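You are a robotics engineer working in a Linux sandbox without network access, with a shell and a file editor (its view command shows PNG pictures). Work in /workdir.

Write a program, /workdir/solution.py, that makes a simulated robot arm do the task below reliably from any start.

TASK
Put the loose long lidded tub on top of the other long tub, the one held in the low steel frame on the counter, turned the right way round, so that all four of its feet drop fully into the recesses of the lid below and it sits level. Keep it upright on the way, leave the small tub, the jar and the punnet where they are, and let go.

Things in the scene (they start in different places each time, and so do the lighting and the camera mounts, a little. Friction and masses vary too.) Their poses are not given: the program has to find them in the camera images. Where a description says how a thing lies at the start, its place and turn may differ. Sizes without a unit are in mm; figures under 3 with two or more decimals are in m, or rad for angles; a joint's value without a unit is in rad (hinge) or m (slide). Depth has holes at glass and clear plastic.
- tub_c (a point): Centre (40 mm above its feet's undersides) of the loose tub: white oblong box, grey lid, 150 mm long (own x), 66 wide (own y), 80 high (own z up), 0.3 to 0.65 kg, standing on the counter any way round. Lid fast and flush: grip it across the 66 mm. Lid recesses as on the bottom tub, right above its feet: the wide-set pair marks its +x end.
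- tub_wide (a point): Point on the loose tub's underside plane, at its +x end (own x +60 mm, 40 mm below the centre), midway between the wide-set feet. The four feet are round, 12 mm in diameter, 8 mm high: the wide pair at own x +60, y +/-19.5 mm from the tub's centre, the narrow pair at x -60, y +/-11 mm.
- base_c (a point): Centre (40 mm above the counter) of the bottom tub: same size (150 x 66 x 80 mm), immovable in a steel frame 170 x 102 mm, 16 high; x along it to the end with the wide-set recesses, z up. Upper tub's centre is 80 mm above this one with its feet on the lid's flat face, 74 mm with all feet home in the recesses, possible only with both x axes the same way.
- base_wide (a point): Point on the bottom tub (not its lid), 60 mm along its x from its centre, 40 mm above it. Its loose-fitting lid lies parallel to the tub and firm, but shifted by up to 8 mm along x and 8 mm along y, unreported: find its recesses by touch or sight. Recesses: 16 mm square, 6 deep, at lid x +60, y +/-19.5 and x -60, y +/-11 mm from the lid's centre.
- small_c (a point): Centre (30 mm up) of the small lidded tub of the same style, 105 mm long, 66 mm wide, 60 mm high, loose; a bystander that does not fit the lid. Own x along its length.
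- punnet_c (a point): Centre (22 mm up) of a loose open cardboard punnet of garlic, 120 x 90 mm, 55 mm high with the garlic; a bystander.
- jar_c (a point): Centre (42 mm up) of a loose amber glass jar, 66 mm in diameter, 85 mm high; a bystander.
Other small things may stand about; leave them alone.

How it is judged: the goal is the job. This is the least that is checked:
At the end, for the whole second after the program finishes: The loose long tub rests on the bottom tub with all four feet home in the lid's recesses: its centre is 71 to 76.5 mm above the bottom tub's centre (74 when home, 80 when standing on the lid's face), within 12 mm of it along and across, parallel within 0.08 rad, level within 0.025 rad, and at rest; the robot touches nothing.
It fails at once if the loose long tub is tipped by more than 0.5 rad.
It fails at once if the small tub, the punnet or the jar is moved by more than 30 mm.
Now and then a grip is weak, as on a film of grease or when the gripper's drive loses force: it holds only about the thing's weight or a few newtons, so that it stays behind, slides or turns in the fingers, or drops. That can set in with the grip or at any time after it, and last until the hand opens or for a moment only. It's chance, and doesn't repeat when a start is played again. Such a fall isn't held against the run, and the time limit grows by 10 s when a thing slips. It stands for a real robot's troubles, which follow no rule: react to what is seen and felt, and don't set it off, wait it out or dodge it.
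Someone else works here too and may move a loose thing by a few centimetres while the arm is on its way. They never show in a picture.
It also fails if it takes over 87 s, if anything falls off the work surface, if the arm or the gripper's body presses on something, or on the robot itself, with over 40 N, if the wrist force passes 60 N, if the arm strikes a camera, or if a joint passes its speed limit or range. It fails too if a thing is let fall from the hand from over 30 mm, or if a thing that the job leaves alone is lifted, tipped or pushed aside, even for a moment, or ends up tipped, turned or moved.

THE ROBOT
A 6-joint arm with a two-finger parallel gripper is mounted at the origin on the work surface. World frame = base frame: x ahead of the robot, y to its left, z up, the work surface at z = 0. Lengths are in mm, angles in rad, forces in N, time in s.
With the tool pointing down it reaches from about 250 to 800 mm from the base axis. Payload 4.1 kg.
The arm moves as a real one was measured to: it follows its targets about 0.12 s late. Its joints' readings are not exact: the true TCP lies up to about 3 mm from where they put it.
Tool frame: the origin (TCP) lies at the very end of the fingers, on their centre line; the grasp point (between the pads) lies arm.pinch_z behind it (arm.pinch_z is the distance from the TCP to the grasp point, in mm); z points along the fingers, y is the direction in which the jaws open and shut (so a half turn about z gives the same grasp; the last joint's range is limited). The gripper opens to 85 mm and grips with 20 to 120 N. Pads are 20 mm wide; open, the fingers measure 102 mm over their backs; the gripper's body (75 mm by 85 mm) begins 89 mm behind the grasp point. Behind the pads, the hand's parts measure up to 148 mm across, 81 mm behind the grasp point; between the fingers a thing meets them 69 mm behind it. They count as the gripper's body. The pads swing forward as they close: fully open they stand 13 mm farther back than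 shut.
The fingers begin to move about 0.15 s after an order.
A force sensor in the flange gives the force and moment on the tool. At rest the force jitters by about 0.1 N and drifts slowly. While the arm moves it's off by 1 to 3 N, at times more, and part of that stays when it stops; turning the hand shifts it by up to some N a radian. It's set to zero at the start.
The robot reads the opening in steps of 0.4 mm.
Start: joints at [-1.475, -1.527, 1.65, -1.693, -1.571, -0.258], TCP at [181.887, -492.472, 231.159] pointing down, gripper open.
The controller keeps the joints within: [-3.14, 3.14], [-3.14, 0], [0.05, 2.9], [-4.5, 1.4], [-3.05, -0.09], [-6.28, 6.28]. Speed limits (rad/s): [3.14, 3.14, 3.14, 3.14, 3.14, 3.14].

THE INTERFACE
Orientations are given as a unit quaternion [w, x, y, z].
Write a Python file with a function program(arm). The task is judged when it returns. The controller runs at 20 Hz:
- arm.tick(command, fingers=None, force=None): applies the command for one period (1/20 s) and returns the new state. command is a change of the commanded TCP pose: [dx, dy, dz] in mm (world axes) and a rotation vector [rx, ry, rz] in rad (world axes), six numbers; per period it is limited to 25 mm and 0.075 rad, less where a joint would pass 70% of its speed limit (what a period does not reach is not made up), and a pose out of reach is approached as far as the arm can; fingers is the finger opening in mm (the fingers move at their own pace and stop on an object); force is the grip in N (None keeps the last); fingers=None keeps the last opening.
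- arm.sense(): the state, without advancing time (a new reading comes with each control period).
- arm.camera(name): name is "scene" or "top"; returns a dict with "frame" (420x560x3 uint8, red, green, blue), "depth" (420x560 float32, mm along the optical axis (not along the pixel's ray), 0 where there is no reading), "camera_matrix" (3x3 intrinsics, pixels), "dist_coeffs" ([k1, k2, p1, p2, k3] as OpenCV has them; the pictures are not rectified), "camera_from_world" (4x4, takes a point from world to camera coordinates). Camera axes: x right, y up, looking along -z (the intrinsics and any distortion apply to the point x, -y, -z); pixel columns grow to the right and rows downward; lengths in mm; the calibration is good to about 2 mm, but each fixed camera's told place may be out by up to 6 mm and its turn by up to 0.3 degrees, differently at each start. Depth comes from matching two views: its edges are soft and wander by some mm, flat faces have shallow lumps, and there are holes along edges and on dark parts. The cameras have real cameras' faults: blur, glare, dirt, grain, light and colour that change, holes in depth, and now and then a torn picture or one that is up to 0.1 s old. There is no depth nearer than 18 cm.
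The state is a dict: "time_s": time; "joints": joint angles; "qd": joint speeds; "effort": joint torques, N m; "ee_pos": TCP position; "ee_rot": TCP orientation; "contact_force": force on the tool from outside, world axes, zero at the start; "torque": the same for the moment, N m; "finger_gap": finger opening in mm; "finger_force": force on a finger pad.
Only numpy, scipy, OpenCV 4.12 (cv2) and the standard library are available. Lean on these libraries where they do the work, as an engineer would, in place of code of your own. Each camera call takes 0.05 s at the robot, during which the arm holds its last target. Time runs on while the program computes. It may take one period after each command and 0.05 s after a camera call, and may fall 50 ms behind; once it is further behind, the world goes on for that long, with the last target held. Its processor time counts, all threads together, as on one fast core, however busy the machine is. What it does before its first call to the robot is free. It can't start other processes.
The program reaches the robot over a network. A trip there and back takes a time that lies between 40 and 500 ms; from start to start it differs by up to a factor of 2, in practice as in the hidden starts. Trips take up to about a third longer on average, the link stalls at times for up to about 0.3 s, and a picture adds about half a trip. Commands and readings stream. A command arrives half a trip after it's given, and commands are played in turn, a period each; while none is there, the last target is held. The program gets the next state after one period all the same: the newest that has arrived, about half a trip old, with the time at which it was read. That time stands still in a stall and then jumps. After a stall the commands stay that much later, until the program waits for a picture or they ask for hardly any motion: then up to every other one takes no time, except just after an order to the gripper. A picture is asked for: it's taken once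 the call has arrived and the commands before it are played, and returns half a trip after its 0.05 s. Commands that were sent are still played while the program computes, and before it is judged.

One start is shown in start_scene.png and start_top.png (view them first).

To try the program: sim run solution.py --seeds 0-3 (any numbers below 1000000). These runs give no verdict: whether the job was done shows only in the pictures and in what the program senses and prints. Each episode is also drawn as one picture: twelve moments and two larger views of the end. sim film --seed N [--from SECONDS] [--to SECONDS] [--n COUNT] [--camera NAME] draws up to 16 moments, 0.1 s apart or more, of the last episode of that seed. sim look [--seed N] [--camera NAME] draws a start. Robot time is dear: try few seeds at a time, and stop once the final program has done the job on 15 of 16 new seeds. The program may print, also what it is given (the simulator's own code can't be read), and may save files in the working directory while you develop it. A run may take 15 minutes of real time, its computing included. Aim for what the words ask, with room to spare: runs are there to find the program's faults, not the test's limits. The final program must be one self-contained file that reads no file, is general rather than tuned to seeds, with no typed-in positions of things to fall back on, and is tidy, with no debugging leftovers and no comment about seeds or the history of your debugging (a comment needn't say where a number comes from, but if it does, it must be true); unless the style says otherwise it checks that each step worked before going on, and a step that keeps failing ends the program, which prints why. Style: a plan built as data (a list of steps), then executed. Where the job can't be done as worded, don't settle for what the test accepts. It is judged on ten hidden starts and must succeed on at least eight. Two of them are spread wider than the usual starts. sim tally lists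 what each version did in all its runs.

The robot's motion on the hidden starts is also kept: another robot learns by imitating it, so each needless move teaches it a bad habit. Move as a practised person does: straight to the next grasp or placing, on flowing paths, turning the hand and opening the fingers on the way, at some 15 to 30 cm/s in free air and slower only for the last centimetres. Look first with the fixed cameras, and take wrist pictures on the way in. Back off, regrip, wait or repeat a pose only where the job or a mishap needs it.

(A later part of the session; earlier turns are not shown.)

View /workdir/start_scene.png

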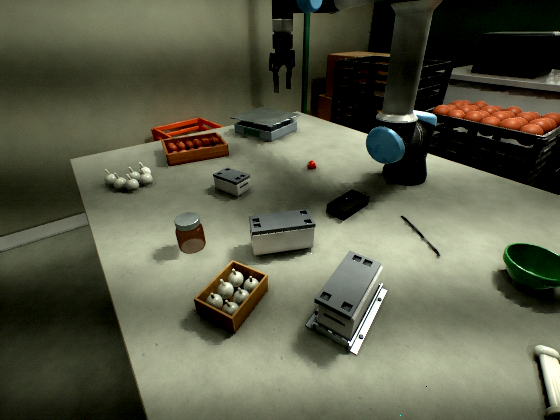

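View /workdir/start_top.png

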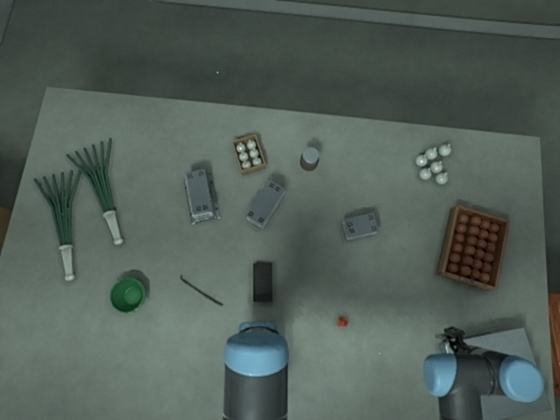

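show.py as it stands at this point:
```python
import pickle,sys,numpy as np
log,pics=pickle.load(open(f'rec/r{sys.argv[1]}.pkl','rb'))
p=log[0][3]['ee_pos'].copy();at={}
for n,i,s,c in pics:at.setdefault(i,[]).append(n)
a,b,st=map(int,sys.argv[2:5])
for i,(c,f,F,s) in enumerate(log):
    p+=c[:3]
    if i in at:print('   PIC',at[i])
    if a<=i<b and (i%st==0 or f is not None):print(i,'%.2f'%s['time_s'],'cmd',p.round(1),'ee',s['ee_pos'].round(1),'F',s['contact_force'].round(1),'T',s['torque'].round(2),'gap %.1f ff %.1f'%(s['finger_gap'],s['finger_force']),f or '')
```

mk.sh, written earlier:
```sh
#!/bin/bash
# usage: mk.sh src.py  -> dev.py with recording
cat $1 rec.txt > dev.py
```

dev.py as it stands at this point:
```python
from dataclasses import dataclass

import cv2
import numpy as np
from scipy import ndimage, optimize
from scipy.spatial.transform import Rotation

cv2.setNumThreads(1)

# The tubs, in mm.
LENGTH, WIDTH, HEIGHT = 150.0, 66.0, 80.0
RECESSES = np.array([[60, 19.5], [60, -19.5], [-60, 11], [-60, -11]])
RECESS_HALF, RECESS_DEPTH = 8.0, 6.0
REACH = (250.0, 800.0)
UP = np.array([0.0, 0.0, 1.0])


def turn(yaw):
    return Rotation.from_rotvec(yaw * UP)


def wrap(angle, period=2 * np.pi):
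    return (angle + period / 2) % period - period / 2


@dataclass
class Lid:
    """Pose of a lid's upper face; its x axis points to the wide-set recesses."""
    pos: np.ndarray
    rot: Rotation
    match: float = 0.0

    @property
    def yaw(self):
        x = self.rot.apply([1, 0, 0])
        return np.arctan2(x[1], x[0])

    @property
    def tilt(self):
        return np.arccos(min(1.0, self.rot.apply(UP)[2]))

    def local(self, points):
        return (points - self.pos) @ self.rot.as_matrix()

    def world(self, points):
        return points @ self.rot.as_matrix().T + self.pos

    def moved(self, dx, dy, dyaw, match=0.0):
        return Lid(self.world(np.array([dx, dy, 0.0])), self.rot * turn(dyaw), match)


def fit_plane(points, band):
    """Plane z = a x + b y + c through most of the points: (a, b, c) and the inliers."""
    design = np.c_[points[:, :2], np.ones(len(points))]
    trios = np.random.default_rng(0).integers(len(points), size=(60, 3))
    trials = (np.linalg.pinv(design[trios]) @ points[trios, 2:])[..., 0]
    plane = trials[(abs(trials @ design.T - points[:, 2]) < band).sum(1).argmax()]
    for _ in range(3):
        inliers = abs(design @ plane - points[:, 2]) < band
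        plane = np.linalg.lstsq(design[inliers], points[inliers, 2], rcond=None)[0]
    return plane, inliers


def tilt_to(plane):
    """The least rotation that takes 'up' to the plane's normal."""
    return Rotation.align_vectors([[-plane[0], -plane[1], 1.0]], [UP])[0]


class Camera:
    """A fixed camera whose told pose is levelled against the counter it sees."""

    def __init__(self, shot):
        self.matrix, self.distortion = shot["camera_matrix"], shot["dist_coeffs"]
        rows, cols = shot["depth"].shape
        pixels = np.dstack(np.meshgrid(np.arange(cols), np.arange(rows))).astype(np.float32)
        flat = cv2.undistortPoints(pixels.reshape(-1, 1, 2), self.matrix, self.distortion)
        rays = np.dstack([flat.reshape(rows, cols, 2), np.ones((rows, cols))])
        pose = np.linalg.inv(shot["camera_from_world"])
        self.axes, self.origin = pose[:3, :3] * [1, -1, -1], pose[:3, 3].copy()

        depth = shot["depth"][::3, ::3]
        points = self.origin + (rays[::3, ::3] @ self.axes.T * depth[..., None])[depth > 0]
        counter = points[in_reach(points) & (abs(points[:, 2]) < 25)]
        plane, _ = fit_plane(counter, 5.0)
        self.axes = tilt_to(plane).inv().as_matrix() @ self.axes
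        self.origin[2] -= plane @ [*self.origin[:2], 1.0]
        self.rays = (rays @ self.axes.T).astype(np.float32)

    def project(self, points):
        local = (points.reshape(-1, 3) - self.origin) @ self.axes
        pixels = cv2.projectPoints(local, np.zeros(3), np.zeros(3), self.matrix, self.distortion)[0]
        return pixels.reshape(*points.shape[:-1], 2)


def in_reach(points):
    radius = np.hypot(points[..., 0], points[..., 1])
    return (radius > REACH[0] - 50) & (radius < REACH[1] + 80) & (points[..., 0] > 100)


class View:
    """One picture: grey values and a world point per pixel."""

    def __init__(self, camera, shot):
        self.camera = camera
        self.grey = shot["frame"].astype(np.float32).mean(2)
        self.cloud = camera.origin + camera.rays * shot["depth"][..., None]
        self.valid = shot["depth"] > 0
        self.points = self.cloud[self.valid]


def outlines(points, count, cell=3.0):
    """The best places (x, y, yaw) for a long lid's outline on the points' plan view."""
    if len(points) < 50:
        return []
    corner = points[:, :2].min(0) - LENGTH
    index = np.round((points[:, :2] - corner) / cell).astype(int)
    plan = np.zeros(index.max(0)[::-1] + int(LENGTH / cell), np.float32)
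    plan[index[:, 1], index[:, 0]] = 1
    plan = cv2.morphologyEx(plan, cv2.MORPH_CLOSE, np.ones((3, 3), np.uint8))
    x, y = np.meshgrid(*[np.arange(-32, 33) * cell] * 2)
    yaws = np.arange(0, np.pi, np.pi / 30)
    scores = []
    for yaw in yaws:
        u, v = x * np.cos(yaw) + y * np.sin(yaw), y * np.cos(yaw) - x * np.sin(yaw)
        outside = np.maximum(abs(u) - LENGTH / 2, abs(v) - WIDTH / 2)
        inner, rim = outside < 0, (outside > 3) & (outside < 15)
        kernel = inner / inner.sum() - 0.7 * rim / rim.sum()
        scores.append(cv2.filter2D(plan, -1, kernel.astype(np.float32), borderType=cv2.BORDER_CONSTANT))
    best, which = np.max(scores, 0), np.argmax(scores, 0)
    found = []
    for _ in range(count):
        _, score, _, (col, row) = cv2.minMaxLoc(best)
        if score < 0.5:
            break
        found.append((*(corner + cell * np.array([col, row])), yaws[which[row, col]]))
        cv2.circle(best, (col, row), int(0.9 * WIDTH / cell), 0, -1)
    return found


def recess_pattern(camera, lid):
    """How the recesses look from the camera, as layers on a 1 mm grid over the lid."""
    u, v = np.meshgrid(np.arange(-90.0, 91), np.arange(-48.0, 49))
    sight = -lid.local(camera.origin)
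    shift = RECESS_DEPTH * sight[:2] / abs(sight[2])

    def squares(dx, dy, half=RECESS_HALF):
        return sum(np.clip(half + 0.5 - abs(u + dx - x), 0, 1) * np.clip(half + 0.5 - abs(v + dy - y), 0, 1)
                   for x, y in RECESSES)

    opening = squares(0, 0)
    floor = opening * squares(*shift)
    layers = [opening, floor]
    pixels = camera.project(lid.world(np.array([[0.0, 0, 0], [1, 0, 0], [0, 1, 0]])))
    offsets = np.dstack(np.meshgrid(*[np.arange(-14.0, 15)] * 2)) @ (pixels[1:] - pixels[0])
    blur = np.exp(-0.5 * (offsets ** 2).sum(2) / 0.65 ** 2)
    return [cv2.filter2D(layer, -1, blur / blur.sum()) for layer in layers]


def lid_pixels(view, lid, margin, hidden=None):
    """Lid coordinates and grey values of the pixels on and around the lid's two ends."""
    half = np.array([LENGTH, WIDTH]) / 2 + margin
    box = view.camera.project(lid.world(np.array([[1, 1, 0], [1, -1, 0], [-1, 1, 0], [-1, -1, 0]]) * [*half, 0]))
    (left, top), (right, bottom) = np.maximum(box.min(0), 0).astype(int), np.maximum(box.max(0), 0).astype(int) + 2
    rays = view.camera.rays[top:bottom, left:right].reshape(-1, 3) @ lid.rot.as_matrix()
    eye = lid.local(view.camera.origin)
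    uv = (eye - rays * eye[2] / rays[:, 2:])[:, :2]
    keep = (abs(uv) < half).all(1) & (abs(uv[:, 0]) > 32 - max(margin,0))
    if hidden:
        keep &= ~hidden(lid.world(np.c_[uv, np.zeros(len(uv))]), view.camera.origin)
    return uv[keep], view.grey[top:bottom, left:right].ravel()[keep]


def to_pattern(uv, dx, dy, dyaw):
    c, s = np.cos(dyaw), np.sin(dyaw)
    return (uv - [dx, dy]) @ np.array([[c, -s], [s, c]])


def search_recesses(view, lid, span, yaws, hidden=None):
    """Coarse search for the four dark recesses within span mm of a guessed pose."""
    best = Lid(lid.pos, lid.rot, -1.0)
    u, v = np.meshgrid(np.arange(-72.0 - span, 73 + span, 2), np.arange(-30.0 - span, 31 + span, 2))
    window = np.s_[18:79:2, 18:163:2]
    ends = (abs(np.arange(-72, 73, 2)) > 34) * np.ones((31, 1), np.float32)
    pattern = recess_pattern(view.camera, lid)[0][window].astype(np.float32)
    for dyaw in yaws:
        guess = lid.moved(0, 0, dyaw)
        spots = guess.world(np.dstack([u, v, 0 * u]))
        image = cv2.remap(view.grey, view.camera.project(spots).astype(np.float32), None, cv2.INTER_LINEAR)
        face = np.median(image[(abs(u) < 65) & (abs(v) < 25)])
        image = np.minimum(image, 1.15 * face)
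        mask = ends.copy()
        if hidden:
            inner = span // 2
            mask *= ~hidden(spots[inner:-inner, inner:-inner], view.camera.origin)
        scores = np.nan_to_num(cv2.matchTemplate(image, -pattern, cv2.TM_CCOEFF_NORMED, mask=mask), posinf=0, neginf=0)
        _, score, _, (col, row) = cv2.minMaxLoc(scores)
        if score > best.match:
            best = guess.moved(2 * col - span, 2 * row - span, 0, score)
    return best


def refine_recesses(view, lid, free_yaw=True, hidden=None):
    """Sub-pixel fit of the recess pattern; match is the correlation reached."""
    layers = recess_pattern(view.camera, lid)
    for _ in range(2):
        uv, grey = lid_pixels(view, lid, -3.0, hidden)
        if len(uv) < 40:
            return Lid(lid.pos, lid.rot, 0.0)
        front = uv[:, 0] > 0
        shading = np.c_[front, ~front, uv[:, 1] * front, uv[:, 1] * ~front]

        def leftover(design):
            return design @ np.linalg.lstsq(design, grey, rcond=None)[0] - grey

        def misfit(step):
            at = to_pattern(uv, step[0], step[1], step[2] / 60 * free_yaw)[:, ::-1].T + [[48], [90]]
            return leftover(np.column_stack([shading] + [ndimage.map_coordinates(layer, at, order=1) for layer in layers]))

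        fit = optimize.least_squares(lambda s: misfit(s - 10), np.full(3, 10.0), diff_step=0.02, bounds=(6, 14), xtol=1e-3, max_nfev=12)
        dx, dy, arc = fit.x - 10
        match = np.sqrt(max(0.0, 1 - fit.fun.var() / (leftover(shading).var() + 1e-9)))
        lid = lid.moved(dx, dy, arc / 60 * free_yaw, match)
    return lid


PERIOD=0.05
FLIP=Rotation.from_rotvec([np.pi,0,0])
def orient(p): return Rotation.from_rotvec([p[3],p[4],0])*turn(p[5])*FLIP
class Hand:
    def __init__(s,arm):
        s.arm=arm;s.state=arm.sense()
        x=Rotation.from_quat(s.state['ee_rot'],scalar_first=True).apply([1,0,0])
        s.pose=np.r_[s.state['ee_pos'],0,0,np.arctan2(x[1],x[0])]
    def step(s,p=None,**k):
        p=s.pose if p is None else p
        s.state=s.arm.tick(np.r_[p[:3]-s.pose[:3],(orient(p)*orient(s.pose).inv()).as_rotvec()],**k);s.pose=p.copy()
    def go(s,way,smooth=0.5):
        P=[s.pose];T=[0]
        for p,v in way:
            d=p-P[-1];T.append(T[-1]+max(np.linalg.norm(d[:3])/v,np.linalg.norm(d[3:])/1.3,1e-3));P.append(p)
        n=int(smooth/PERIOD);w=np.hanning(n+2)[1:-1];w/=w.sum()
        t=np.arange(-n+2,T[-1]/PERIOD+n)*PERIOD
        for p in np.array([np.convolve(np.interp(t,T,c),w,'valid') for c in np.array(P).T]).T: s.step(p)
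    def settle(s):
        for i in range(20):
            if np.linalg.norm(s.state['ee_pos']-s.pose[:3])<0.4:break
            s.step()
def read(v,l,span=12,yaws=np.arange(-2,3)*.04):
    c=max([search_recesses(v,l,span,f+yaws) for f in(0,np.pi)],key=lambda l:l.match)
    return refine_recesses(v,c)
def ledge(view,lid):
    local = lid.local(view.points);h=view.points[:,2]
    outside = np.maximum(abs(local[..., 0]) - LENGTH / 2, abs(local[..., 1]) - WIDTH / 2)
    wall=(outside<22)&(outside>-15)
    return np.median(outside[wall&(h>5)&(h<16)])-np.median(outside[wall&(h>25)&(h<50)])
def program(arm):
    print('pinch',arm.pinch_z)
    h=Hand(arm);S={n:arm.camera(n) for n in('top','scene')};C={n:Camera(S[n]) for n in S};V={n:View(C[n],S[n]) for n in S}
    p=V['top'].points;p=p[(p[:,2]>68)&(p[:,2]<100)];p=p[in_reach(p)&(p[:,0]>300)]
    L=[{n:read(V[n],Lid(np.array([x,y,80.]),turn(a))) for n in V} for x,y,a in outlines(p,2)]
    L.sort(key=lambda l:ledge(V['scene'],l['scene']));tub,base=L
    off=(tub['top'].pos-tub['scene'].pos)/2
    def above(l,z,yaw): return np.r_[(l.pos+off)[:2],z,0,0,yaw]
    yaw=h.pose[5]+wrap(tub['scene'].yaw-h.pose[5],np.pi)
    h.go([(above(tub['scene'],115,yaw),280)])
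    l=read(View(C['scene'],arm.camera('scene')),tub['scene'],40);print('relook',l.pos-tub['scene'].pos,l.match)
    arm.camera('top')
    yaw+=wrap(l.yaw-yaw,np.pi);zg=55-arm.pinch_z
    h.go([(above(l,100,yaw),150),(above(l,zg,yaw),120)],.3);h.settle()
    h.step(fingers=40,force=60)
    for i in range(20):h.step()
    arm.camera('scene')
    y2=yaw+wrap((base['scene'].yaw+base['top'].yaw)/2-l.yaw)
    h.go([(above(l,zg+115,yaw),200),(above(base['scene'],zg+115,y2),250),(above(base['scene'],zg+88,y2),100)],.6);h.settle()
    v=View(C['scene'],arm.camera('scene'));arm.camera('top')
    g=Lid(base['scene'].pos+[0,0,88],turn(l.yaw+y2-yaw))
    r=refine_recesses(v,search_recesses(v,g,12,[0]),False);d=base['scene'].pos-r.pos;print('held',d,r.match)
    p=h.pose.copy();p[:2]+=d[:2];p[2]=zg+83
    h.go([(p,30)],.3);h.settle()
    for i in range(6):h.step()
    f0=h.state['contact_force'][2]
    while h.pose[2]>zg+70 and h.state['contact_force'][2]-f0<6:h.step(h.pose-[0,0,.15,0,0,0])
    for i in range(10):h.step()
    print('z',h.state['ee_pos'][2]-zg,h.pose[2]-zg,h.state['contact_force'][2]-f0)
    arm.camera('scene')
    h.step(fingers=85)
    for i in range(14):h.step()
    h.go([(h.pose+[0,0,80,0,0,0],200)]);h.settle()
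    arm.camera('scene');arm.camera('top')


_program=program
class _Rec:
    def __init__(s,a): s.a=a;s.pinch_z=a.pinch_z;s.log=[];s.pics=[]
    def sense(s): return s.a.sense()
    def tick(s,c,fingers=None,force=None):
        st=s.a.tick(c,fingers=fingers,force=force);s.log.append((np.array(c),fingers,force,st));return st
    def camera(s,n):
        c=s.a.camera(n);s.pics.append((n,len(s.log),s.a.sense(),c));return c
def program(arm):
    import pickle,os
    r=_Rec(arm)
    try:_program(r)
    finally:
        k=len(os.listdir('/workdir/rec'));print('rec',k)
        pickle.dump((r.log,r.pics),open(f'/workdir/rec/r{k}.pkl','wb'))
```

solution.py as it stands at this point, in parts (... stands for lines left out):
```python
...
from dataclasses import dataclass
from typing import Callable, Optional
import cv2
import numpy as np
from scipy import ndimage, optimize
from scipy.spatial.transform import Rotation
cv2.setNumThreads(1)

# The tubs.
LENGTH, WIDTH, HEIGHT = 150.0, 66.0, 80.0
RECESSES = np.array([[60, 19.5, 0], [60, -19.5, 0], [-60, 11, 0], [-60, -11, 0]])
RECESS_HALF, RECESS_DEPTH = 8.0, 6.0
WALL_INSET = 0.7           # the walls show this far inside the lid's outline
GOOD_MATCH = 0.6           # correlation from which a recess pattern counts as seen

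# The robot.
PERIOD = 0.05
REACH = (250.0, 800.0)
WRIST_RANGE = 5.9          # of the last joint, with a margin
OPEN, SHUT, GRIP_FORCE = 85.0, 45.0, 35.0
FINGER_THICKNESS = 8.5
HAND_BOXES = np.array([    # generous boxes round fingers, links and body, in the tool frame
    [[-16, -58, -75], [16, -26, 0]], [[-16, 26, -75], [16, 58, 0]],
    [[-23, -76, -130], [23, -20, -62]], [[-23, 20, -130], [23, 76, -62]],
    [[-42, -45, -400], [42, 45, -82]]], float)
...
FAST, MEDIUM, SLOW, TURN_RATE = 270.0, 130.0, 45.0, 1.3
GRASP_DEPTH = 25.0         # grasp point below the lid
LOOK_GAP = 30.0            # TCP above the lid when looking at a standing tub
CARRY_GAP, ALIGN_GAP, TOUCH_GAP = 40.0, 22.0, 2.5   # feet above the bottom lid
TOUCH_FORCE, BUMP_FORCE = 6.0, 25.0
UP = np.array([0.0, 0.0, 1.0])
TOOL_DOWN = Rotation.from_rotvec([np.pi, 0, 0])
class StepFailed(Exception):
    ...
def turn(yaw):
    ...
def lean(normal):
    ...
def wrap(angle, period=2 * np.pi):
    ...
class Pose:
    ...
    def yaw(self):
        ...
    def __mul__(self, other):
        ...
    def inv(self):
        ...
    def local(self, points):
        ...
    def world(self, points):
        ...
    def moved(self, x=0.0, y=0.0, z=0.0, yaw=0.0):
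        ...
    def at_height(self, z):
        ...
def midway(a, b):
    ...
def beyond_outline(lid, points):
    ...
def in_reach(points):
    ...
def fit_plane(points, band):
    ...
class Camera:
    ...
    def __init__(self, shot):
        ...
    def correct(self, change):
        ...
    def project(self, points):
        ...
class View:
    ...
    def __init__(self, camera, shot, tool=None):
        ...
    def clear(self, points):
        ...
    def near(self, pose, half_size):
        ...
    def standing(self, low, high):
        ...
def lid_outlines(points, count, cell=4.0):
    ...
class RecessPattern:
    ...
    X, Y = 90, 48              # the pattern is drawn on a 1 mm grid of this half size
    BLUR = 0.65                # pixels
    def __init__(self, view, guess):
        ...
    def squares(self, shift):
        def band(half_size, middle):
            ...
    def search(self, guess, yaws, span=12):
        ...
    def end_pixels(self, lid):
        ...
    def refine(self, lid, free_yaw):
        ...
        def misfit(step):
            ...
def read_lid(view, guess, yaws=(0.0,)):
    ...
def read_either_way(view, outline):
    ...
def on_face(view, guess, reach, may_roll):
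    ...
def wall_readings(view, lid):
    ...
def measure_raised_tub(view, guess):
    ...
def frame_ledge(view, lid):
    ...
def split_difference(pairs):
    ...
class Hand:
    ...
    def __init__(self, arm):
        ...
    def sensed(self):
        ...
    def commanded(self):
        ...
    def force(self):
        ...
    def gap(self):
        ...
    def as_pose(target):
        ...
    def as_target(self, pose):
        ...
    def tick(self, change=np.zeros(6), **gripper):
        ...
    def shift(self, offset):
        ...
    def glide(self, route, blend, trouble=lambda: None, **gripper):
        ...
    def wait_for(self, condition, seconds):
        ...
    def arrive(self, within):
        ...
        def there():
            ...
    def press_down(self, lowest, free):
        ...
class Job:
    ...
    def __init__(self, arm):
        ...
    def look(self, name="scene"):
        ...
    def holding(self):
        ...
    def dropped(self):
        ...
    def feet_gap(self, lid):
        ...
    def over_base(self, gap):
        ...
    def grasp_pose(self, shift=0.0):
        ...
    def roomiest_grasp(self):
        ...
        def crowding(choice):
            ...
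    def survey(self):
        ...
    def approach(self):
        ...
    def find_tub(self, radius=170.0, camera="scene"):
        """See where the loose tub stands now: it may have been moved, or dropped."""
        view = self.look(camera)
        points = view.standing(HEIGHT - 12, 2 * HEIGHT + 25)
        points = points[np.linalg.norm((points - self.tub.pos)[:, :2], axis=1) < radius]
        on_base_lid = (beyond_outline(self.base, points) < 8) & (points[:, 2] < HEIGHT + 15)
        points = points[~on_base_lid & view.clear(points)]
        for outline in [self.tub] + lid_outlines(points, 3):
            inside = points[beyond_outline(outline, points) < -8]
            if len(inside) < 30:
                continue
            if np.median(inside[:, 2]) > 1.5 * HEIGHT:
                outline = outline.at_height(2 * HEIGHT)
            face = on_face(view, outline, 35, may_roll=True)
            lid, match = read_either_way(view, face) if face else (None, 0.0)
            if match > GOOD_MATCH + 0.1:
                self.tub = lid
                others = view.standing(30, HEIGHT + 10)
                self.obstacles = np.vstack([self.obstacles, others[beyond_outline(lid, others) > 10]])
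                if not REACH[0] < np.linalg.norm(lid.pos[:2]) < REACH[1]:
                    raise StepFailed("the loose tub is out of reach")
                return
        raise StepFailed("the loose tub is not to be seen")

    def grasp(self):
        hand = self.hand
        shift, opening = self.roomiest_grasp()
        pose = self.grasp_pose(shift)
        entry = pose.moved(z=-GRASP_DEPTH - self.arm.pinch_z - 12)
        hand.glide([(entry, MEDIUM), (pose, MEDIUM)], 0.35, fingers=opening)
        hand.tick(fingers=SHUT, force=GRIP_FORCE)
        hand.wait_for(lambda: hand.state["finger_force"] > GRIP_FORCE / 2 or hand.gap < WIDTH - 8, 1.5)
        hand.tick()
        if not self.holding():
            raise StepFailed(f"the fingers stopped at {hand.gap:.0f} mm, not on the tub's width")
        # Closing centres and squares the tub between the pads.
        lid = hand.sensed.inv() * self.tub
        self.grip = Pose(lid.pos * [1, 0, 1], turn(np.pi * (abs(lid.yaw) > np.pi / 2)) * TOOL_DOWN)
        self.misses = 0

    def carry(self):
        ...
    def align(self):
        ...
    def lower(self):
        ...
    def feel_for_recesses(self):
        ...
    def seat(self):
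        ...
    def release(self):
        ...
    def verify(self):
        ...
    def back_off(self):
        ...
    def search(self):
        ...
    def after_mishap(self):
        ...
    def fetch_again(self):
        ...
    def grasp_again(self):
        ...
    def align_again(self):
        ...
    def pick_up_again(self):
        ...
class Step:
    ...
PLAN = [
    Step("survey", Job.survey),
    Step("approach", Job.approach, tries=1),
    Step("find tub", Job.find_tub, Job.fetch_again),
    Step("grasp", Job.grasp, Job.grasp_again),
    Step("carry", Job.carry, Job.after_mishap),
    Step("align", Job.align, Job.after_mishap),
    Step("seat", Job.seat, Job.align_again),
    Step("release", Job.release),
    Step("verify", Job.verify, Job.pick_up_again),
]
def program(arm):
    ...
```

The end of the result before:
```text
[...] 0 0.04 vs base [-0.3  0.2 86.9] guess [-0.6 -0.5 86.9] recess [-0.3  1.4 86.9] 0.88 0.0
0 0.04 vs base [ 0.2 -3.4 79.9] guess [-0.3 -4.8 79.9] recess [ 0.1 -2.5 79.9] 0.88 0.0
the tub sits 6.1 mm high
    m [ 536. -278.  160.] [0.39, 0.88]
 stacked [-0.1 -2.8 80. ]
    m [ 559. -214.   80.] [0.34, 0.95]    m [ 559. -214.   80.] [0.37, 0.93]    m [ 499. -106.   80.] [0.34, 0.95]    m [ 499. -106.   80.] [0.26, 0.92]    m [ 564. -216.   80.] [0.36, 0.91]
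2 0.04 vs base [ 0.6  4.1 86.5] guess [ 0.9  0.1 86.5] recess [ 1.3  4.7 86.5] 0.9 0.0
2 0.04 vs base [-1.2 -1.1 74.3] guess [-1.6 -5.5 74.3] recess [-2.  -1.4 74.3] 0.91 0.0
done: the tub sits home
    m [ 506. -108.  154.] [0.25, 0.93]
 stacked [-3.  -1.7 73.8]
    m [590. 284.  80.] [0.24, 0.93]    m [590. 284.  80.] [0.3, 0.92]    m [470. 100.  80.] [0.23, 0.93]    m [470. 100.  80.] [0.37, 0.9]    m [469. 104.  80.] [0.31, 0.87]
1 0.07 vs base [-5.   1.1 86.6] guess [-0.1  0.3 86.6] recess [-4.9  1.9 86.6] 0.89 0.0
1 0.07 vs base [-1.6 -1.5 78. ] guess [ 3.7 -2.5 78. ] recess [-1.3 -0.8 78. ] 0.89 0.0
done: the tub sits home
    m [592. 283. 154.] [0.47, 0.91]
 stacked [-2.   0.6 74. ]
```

```bash
cd /workdir; python3 - <<'E'
s=open('solution.py').read()
a=s.index("        for outline in [self.tub] + lid_outlines");b=s.index("    def grasp(self)")
s=s[:a]+'''        fits = [(None, 0.0)]
        for outline in lid_outlines(points, 3) + [self.tub]:
            inside = points[beyond_outline(outline, points) < -8]
            if len(inside) < 30:
                continue
            face = on_face(view, outline.at_height(np.median(inside[:, 2])), 35, may_roll=True)
            if face:
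                level = HEIGHT if abs(face.pos[2] - HEIGHT) < 2.5 else face.pos[2]
                fits.append(read_either_way(view, face.at_height(level)))
            if fits[-1][1] > SURE_MATCH:
                break
        lid, match = max(fits, key=lambda fit: fit[1])
        if match < GOOD_MATCH + 0.1:
            raise StepFailed("the loose tub is not to be seen")
        if not REACH[0] < np.linalg.norm(lid.pos[:2]) < REACH[1]:
            raise StepFailed("the loose tub is out of reach")
        others = view.standing(30, HEIGHT + 10)
        self.tub, self.obstacles = lid, np.vstack([self.obstacles, others[beyond_outline(lid, others) > 10]])

'''+s[b:]
s=s.replace("GOOD_MATCH = 0.6           # correlation from which a recess pattern counts as seen","GOOD_MATCH, SURE_MATCH = 0.6, 0.8    # correlations with the recess pattern")
open('solution.py','w').write(s)
r=open('rec.txt').read()
r=r.replace("k=len(os.listdir('/workdir/rec'))","k=os.urandom(2).hex()")
r=r.replace("    r=_Rec(arm)\n","""    r=_Rec(arm)
    def wrapf(st):
        def f(job):
            try: st.action(job)
            finally:
                h=job.hand;x=''
                if st.name=='find tub':x=(job.tub.pos.round(1),job.roomiest_grasp())
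                if st.name in('align','seat'):x=('grip',job.grip.pos.round(1),'tilt %.3f'%np.arccos(-job.grip.rot.apply(UP)[2]*.9999999),'feet %.1f'%job.feet_gap(h.sensed*job.grip),(h.force-job.free_force).round(1) if job.free_force is not None else '')
                if st.name=='grasp':x=job.grip.pos.round(1) if job.grip else ''
                print('  [%s %.1f #%d]'%(st.name,h.state['time_s'],len(r.log)),str(x).replace('array',''))
        return Step(st.name,f,st.recover,st.tries)
    PLAN[:]=[wrapf(s) for s in PLAN]
""")
open('rec.txt','w').write(r)
E
./mk.sh solution.py; sim run dev.py --seeds 0-5
```

```text
seed 0: ran (12.72 s, 0.53 s of it while the program computed)
  peaks (forces smoothed over 0.04 s; joint_speed as a share of its limit): {'wrist_N': 18.24, 'joint_speed': 0.27}
  printed:
      [survey 0.0 #0] 
      [approach 3.6 #56] 
      [find tub 3.8 #56] (([535.6, -67.8,  80. ]), (0, 85.0))
      [grasp 5.3 #84] [ -0.2  -0.  -43.4]
      [carry 7.4 #125] 
      [align 8.4 #142] ('grip', ([ -0. ,  -1.5, -43.4]), 'tilt 0.000', 'feet 3.8', ([0., 0., 0.]))
      [seat 9.8 #169] ('grip', ([ -0. ,  -1.5, -43.4]), 'tilt 0.000', 'feet -6.0', ([-3.6,  2.2, 13.4]))
      [release 11.1 #196] 
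    done: the tub sits home
      [verify 11.4 #196] 
    rec 601b
seed 1: ran (14.12 s, 0.53 s of it while the program computed)
  peaks (forces smoothed over 0.04 s; joint_speed as a share of its limit): {'wrist_N': 17.97, 'joint_speed': 0.44}
  printed:
      [survey 0.0 #0] 
      [approach 3.4 #50] 
      [find tub 3.6 #50] (([ 563.2, -216.2,   80. ]), (0, 85.0))
      [grasp 5.1 #78] [  0.2   0.  -43.1]
      [carry 8.8 #151] 
      [align 9.8 #166] ('grip', ([ -0.1,  -3.9, -37.8]), 'tilt 0.000', 'feet 5.6', ([0., 0., 0.]))
      [seat 11.1 #194] ('grip', ([ -0.1,  -3.9, -37.8]), 'tilt 0.000', 'feet -5.9', ([-1.9,  1.5,  9.3]))
      [release 12.5 #221] 
    done: the tub sits home
      [verify 12.8 #221] 
    rec 5434
seed 2: ran (14.63 s, 0.62 s of it while the program computed)
  peaks (forces smoothed over 0.04 s; joint_speed as a share of its limit): {'wrist_N': 12.39, 'joint_speed': 0.47}; upsets: ['tub was moved 19 mm at 3.4 s']
  printed:
      [survey 0.0 #0] 
      [approach 4.0 #64] 
      [find tub 4.2 #64] (([485.2,  95.4,  80. ]), (0, 85.0))
      [grasp 5.9 #95] [ -0.2   0.  -43.4]
      [carry 9.3 #163] 
      [align 10.5 #182] ('grip', ([  4.7,   1. , -43.4]), 'tilt 0.000', 'feet 3.7', ([0., 0., 0.]))
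      [seat 11.8 #208] ('grip', ([  4.7,   1. , -43.4]), 'tilt 0.000', 'feet -6.1', ([-2.7, -0.3, 12.3]))
      [release 13.1 #235] 
    done: the tub sits home
      [verify 13.3 #235] 
    rec 0936
seed 3: ran (12.4 s, 0.51 s of it while the program computed)
  peaks (forces smoothed over 0.04 s; joint_speed as a share of its limit): {'wrist_N': 19.91, 'joint_speed': 0.17}; upsets: ['tub was moved 25 mm at 2.4 s']
  printed:
      [survey 0.0 #0] 
      [approach 3.5 #54] 
      [find tub 3.7 #54] (([ 580.5, -152.1,   80. ]), (0, 85.0))
      [grasp 5.3 #84] [ -0.3  -0.  -43.2]
      [carry 7.0 #118] 
      [align 8.1 #135] ('grip', ([  0.5,  -3.2, -43.2]), 'tilt 0.000', 'feet 6.3', ([0., 0., 0.]))
      [seat 9.5 #163] ('grip', ([  0.5,  -3.2, -43.2]), 'tilt 0.000', 'feet -5.8', ([-4.7,  1.3, 15.3]))
      [release 10.8 #190] 
    done: the tub sits home
      [verify 11.0 #190] 
    rec 26ad
seed 4: ran (14.46 s, 0.53 s of it while the program computed)
  peaks (forces smoothed over 0.04 s; joint_speed as a share of its limit): {'wrist_N': 14.8, 'joint_speed': 0.47}
  printed:
      [survey 0.0 #0] 
      [approach 3.6 #57] 
      [find tub 3.9 #57] (([4.743e+02, 2.000e-01, 8.000e+01]), (0, 85.0))
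      [grasp 5.5 #86] [ -0.3   0.  -43.3]
      [carry 9.0 #156] 
      [align 10.1 #174] ('grip', ([  4.6,   0.7, -43.3]), 'tilt 0.000', 'feet 3.9', ([0., 0., 0.]))
      [seat 11.5 #201] ('grip', ([  4.6,   0.7, -43.3]), 'tilt 0.000', 'feet -6.0', ([-2.6,  0.7, 10.7]))
      [release 12.8 #228] 
    done: the tub sits home
      [verify 13.1 #228] 
    rec 6c7a
seed 5: ran (14.82 s, 0.54 s of it while the program computed)
  peaks (forces smoothed over 0.04 s; joint_speed as a share of its limit): {'wrist_N': 16.49, 'joint_speed': 0.33}
  printed:
      [survey 0.0 #0] 
      [approach 4.5 #72] 
      [find tub 4.8 #72] (([611.6, 155.1,  80. ]), (0, 85.0))
      [grasp 6.4 #100] [  0.2   0.  -43.3]
      [carry 9.3 #161] 
      [align 10.6 #180] ('grip', ([ -0.5,   2.6, -43.3]), 'tilt 0.000', 'feet 3.7', ([0., 0., 0.]))
      [seat 11.9 #206] ('grip', ([ -0.5,   2.6, -43.3]), 'tilt 0.000', 'feet -5.9', ([-3.1,  2.4, 14. ]))
      [release 13.2 #233] 
    done: the tub sits home
      [verify 13.5 #233] 
    rec 1587
seed 0 drawn, picture: /workdir/pics/film_15_0.png
seed 1 drawn, picture: /workdir/pics/film_15_1.png
seed 2 drawn, picture: /workdir/pics/film_15_2.png
seed 3 drawn, picture: /workdir/pics/film_15_3.png
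seed 4 drawn, picture: /workdir/pics/film_15_4.png
seed 5 drawn, picture: /workdir/pics/film_15_5.png
6 run
```

```bash
cd /workdir; python3 show.py 5434 66 200 2 | cut -c1-150
```

View /workdir/pics/film_15_1.png

```text
   PIC ['top', 'scene']
   PIC ['scene']
66 4.57 cmd [ 563.2 -216.2   36.3] ee [ 563.3 -216.3   52.3] F [-3.7  0.8 -0. ] T [-0.01  0.   -0.02] gap 85.2 ff 0.0 85.0
67 4.62 cmd [ 563.2 -216.2   36.2] ee [ 563.2 -216.2   46.9] F [-4.3  0.5 -0.2] T [-0.    0.02 -0.03] gap 85.2 ff 0.0 85.0
68 4.66 cmd [ 563.2 -216.2   36.2] ee [ 563.2 -216.2   43.3] F [-4.1  0.5 -0.7] T [-0.    0.02 -0.02] gap 85.2 ff 0.0 45.0
70 4.76 cmd [ 563.2 -216.2   36.2] ee [ 563.1 -216.2   38. ] F [-4.   0.6  0.1] T [ 0.01  0.04 -0.03] gap 85.2 ff 0.0 
72 4.87 cmd [ 563.2 -216.2   36.2] ee [ 563.2 -216.2   36.4] F [-3.8  0.6  0.6] T [ 0.01  0.03 -0.02] gap 85.2 ff 0.0 
74 4.93 cmd [ 563.2 -216.2   36.2] ee [ 563.2 -216.2   36.3] F [-4.2  0.6  0.5] T [-0.    0.02 -0.02] gap 82.6 ff 0.0 
76 5.07 cmd [ 563.2 -216.2   36.2] ee [ 563.6 -216.7   36.8] F [-5.4  0.4  5.1] T [ 0.02  0.28 -0.02] gap 64.8 ff 38.9 
78 5.16 cmd [ 563.2 -216.2   36.3] ee [ 563.6 -216.7   36.9] F [-4.6 -0.2  8.1] T [-0.18  0.24 -0.02] gap 64.8 ff 39.7 
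80 5.25 cmd [ 563.2 -216.2   37.9] ee [ 563.6 -216.7   36.9] F [-3.3 -0.9  3.6] T [-0.54 -0.31 -0.02] gap 64.8 ff 39.3 
82 5.35 cmd [ 563.2 -216.2   44. ] ee [ 563.6 -216.7   36.8] F [-2.8 -1.1  3.3] T [-0.63 -0.4  -0.02] gap 64.8 ff 39.5 
84 5.44 cmd [ 563.2 -216.2   56.4] ee [ 563.3 -216.4   36.9] F [-3.7  0.1 -2.9] T [-0.18 -0.14 -0.03] gap 64.8 ff 38.7 
86 5.56 cmd [ 563.2 -216.2   74.6] ee [ 562.9 -216.1   40.3] F [-3.5  0.  -4. ] T [-0.25 -0.09 -0.02] gap 64.8 ff 35.5 
88 5.66 cmd [ 563.2 -216.2   95.6] ee [ 562.7 -215.9   48.7] F [-4.3  1.  -6.8] T [ 0.01  0.02 -0.02] gap 64.1 ff 45.5 
90 5.76 cmd [ 563.2 -216.1  116.7] ee [ 562.8 -216.    63.3] F [-4.4  0.9 -6.8] T [-0.    0.01 -0.01] gap 64.1 ff 45.5 
92 5.86 cmd [ 562.8 -215.5  135.2] ee [ 563.  -216.1   82.4] F [-4.2  0.4 -6. ] T [-0.01  0.01 -0.01] gap 64.1 ff 45.5 
94 5.95 cmd [ 561.9 -213.7  148.2] ee [ 563.1 -216.1  101.6] F [-5.2  1.  -6.2] T [-0.01  0.01 -0.01] gap 64.1 ff 45.5 
96 6.06 cmd [ 560.2 -210.5  154.8] ee [ 563.  -215.8  123.2] F [-3.7  0.4 -4.6] T [-0.04 -0.01 -0.02] gap 64.1 ff 45.5 
98 6.16 cmd [ 558.  -206.4  156.8] ee [ 562.4 -214.7  139.4] F [-3.9  0.8 -5.1] T [-0.04 -0.   -0.  ] gap 64.1 ff 45.6 
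100 6.26 cmd [ 555.6 -201.9  156.9] ee [ 561.1 -212.3  149.8] F [-4.5  1.4 -4.4] T [-0.04 -0.01 -0.01] gap 64.1 ff 45.6 
102 6.36 cmd [ 553.2 -197.4  156.9] ee [ 559.2 -208.8  154.7] F [-4.5  1.4 -5.2] T [-0.02  0.02 -0.02] gap 64.1 ff 45.6 
104 6.43 cmd [ 550.8 -192.9  156.9] ee [ 557.4 -205.6  155.9] F [-4.   2.  -5.2] T [-0.01  0.01 -0.01] gap 64.1 ff 45.6 
106 6.53 cmd [ 548.4 -188.3  156.9] ee [ 555.  -201.1  156.3] F [-4.7  2.1 -5.6] T [0.   0.01 0.01] gap 64.1 ff 45.6 
108 6.66 cmd [ 546.  -183.8  156.9] ee [ 552.  -195.5  156.4] F [-5.5  1.8 -5.5] T [0.01 0.02 0.  ] gap 64.1 ff 45.6 
110 6.76 cmd [ 543.6 -179.3  156.9] ee [ 549.6 -190.9  156.4] F [-4.8  2.2 -4.8] T [-0.    0.03  0.02] gap 64.1 ff 45.6 
112 6.85 cmd [ 541.1 -174.8  156.9] ee [ 547.4 -186.8  156.4] F [-5.   3.4 -5.8] T [0.01 0.01 0.03] gap 64.1 ff 45.6 
114 6.96 cmd [ 538.7 -170.2  156.9] ee [ 544.8 -181.9  156.4] F [-5.3  3.9 -5.2] T [0.01 0.01 0.02] gap 64.1 ff 45.6 
116 7.04 cmd [ 536.3 -165.7  156.9] ee [ 542.8 -178.1  156.4] F [-4.3  4.1 -5.7] T [0.01 0.01 0.01] gap 64.1 ff 45.6 
118 7.16 cmd [ 533.9 -161.2  156.9] ee [ 539.9 -172.8  156.4] F [-5.1  5.2 -5.9] T [0.01 0.01 0.04] gap 64.1 ff 45.6 
120 7.26 cmd [ 531.5 -156.6  156.9] ee [ 537.5 -168.3  156.4] F [-4.2  4.2 -5.5] T [0.01 0.03 0.04] gap 64.1 ff 45.6 
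122 7.36 cmd [ 529.1 -152.1  156.9] ee [ 535.1 -163.8  156.4] F [-5.   4.5 -4.8] T [0.01 0.02 0.05] gap 64.1 ff 45.6 
124 7.46 cmd [ 526.7 -147.6  156.9] ee [ 532.7 -159.2  156.4] F [-3.4  4.9 -4.7] T [0.01 0.01 0.06] gap 64.1 ff 45.6 
126 7.56 cmd [ 524.3 -143.1  156.9] ee [ 530.3 -154.7  156.5] F [-3.4  4.9 -5.3] T [0.02 0.01 0.06] gap 64.1 ff 45.6 
128 7.67 cmd [ 521.8 -138.5  156.9] ee [ 527.7 -149.8  156.5] F [-2.9  4.8 -5.3] T [ 0.03 -0.01  0.06] gap 64.1 ff 45.6 
130 7.77 cmd [ 519.4 -134.   156.9] ee [ 525.3 -145.3  156.5] F [-2.5  5.3 -4.6] T [0.03 0.01 0.07] gap 64.1 ff 45.6 
132 7.85 cmd [ 517.  -129.5  156.9] ee [ 523.3 -141.5  156.5] F [-2.6  6.3 -5.2] T [0.02 0.01 0.08] gap 64.1 ff 45.6 
134 7.96 cmd [ 514.6 -124.9  156.9] ee [ 520.6 -136.6  156.5] F [-1.1  6.1 -5.1] T [ 0.03 -0.    0.06] gap 64.1 ff 45.6 
136 8.07 cmd [ 512.2 -120.4  156.9] ee [ 518.  -131.7  156.5] F [-2.   6.9 -5.2] T [ 0.02 -0.02  0.08] gap 64.1 ff 45.6 
138 8.16 cmd [ 509.9 -116.   156.6] ee [ 515.8 -127.6  156.5] F [ 0.1  5.7 -5.8] T [0.   0.   0.08] gap 64.1 ff 45.6 
140 8.27 cmd [ 507.8 -112.2  154.6] ee [ 513.2 -122.6  156.5] F [-1.   5.5 -5.6] T [0.01 0.   0.1 ] gap 64.1 ff 45.6 
142 8.35 cmd [ 506.5 -109.6  150.3] ee [ 511.2 -118.9  156.4] F [-1.1  5.4 -5.2] T [0.02 0.02 0.08] gap 64.1 ff 45.6 
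144 8.46 cmd [ 505.8 -108.4  145. ] ee [ 508.9 -114.4  155.3] F [-0.   5.4 -4.7] T [0.05 0.01 0.09] gap 64.1 ff 45.6 
146 8.56 cmd [ 505.6 -108.1  141. ] ee [ 507.2 -111.2  152.3] F [ 0.1  5.5 -5. ] T [0.06 0.01 0.07] gap 64.1 ff 45.6 
148 8.66 cmd [ 505.6 -108.   139.2] ee [ 506.  -109.1  147.7] F [ 0.2  5.3 -5.5] T [ 0.06 -0.    0.06] gap 64.1 ff 45.6 
150 8.75 cmd [ 505.6 -108.   138.9] ee [ 505.5 -108.2  143.4] F [ 0.8  5.4 -5.2] T [ 0.06 -0.01  0.08] gap 64.1 ff 45.6 
152 8.86 cmd [ 505.6 -108.   138.9] ee [ 505.3 -107.9  140. ] F [ 0.3  4.8 -4.9] T [ 0.03 -0.02  0.09] gap 64.1 ff 45.6 
   PIC ['scene']
154 9.21 cmd [ 505.7 -108.2  138.3] ee [ 505.3 -107.9  138.5] F [ 0.4  4.9 -5.1] T [ 0.02 -0.01  0.07] gap 64.1 ff 45.6 
156 9.31 cmd [ 506.2 -109.   135.6] ee [ 505.3 -107.9  138.5] F [ 0.6  5.1 -5.1] T [ 0.02 -0.01  0.09] gap 64.1 ff 45.6 
158 9.41 cmd [ 506.9 -110.3  131.5] ee [ 505.4 -108.1  138.1] F [ 0.5  5.3 -4.8] T [ 0.03 -0.01  0.09] gap 64.1 ff 45.6 
160 9.51 cmd [ 507.4 -111.2  127.9] ee [ 505.8 -108.6  136.3] F [ 0.5  5.2 -4.5] T [ 0.02 -0.01  0.08] gap 64.1 ff 45.6 
162 9.61 cmd [ 507.5 -111.4  125.6] ee [ 506.3 -109.6  132.8] F [ 0.3  5.4 -4.6] T [ 0.   -0.02  0.08] gap 64.1 ff 45.6 
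164 9.72 cmd [ 507.5 -111.5  124.7] ee [ 506.9 -110.7  128.8] F [ 0.6  5.3 -4.9] T [-0.02 -0.03  0.09] gap 64.1 ff 45.6 
166 9.81 cmd [ 507.5 -111.5  124.7] ee [ 507.1 -111.1  126.2] F [ 0.2  4.8 -5. ] T [ 0.01 -0.02  0.08] gap 64.1 ff 45.6 
168 9.91 cmd [ 507.5 -111.5  123.9] ee [ 507.2 -111.3  124.8] F [ 0.   5.  -5.4] T [ 0.01 -0.    0.09] gap 64.1 ff 45.6 
170 9.98 cmd [ 507.5 -111.5  123.1] ee [ 507.2 -111.3  124.4] F [ 0.2  5.2 -5.5] T [ 0.01 -0.01  0.08] gap 64.1 ff 45.6 
172 10.11 cmd [ 507.5 -111.5  122.3] ee [ 507.3 -111.3  123.8] F [ 0.2  5.  -4.7] T [ 0.01 -0.01  0.07] gap 64.1 ff 45.6 
174 10.21 cmd [ 507.5 -111.5  121.5] ee [ 507.3 -111.3  123.1] F [ 0.9  4.9 -5. ] T [ 0.01 -0.01  0.08] gap 64.1 ff 45.6 
176 10.32 cmd [ 507.5 -111.5  120.8] ee [ 507.3 -111.3  122.2] F [ 0.8  4.9 -5. ] T [ 0.01 -0.02  0.1 ] gap 64.1 ff 45.6 
178 10.40 cmd [ 507.5 -111.5  120. ] ee [ 507.2 -111.3  121.5] F [ 0.8  5.1 -5. ] T [ 0.01 -0.02  0.05] gap 64.1 ff 45.6 
180 10.51 cmd [ 507.5 -111.5  119.2] ee [ 507.2 -111.3  120.7] F [ 1.2  5.4 -4.7] T [ 0.02 -0.03  0.09] gap 64.1 ff 45.6 
182 10.61 cmd [ 507.5 -111.5  118.4] ee [ 507.2 -111.3  119.9] F [ 1.1  5.3 -5.3] T [ 0.03 -0.02  0.08] gap 64.1 ff 45.6 
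184 10.71 cmd [ 507.5 -111.5  117.7] ee [ 507.2 -111.3  119.2] F [ 0.9  5.1 -5.1] T [ 0.02 -0.02  0.08] gap 64.1 ff 45.6 
186 10.80 cmd [ 507.5 -111.5  116.9] ee [ 507.2 -111.3  118.5] F [ 0.7  5.  -4.9] T [ 0.01 -0.02  0.07] gap 64.1 ff 45.6 
188 10.91 cmd [ 507.5 -111.5  116.1] ee [ 507.2 -111.3  117.6] F [ 1.1  5.2 -5. ] T [ 0.   -0.01  0.08] gap 64.1 ff 45.6 
190 11.00 cmd [ 507.5 -111.5  115.4] ee [ 507.2 -111.3  116.9] F [ 0.9  4.9 -5.2] T [ 0.03 -0.01  0.09] gap 64.1 ff 45.6 
192 11.11 cmd [ 507.5 -111.5  114.6] ee [ 507.3 -111.3  116.3] F [-0.8  6.6  2.6] T [0.31 0.58 0.08] gap 64.1 ff 46.4 
194 11.21 cmd [ 507.5 -111.5  115.5] ee [ 507.6 -111.5  116.1] F [-3.7  7.3 12.1] T [0.64 1.31 0.05] gap 64.1 ff 47.3 85.0
196 11.31 cmd [ 507.5 -111.5  115.5] ee [ 507.9 -111.6  116. ] F [-5.3  7.9 17.7] T [0.84 1.77 0.03] gap 64.1 ff 48.0 
198 11.40 cmd [ 507.5 -111.5  115.5] ee [ 507.9 -111.6  116.1] F [-1.9  6.6 10.6] T [0.41 0.85 0.05] gap 64.1 ff 47.1
```

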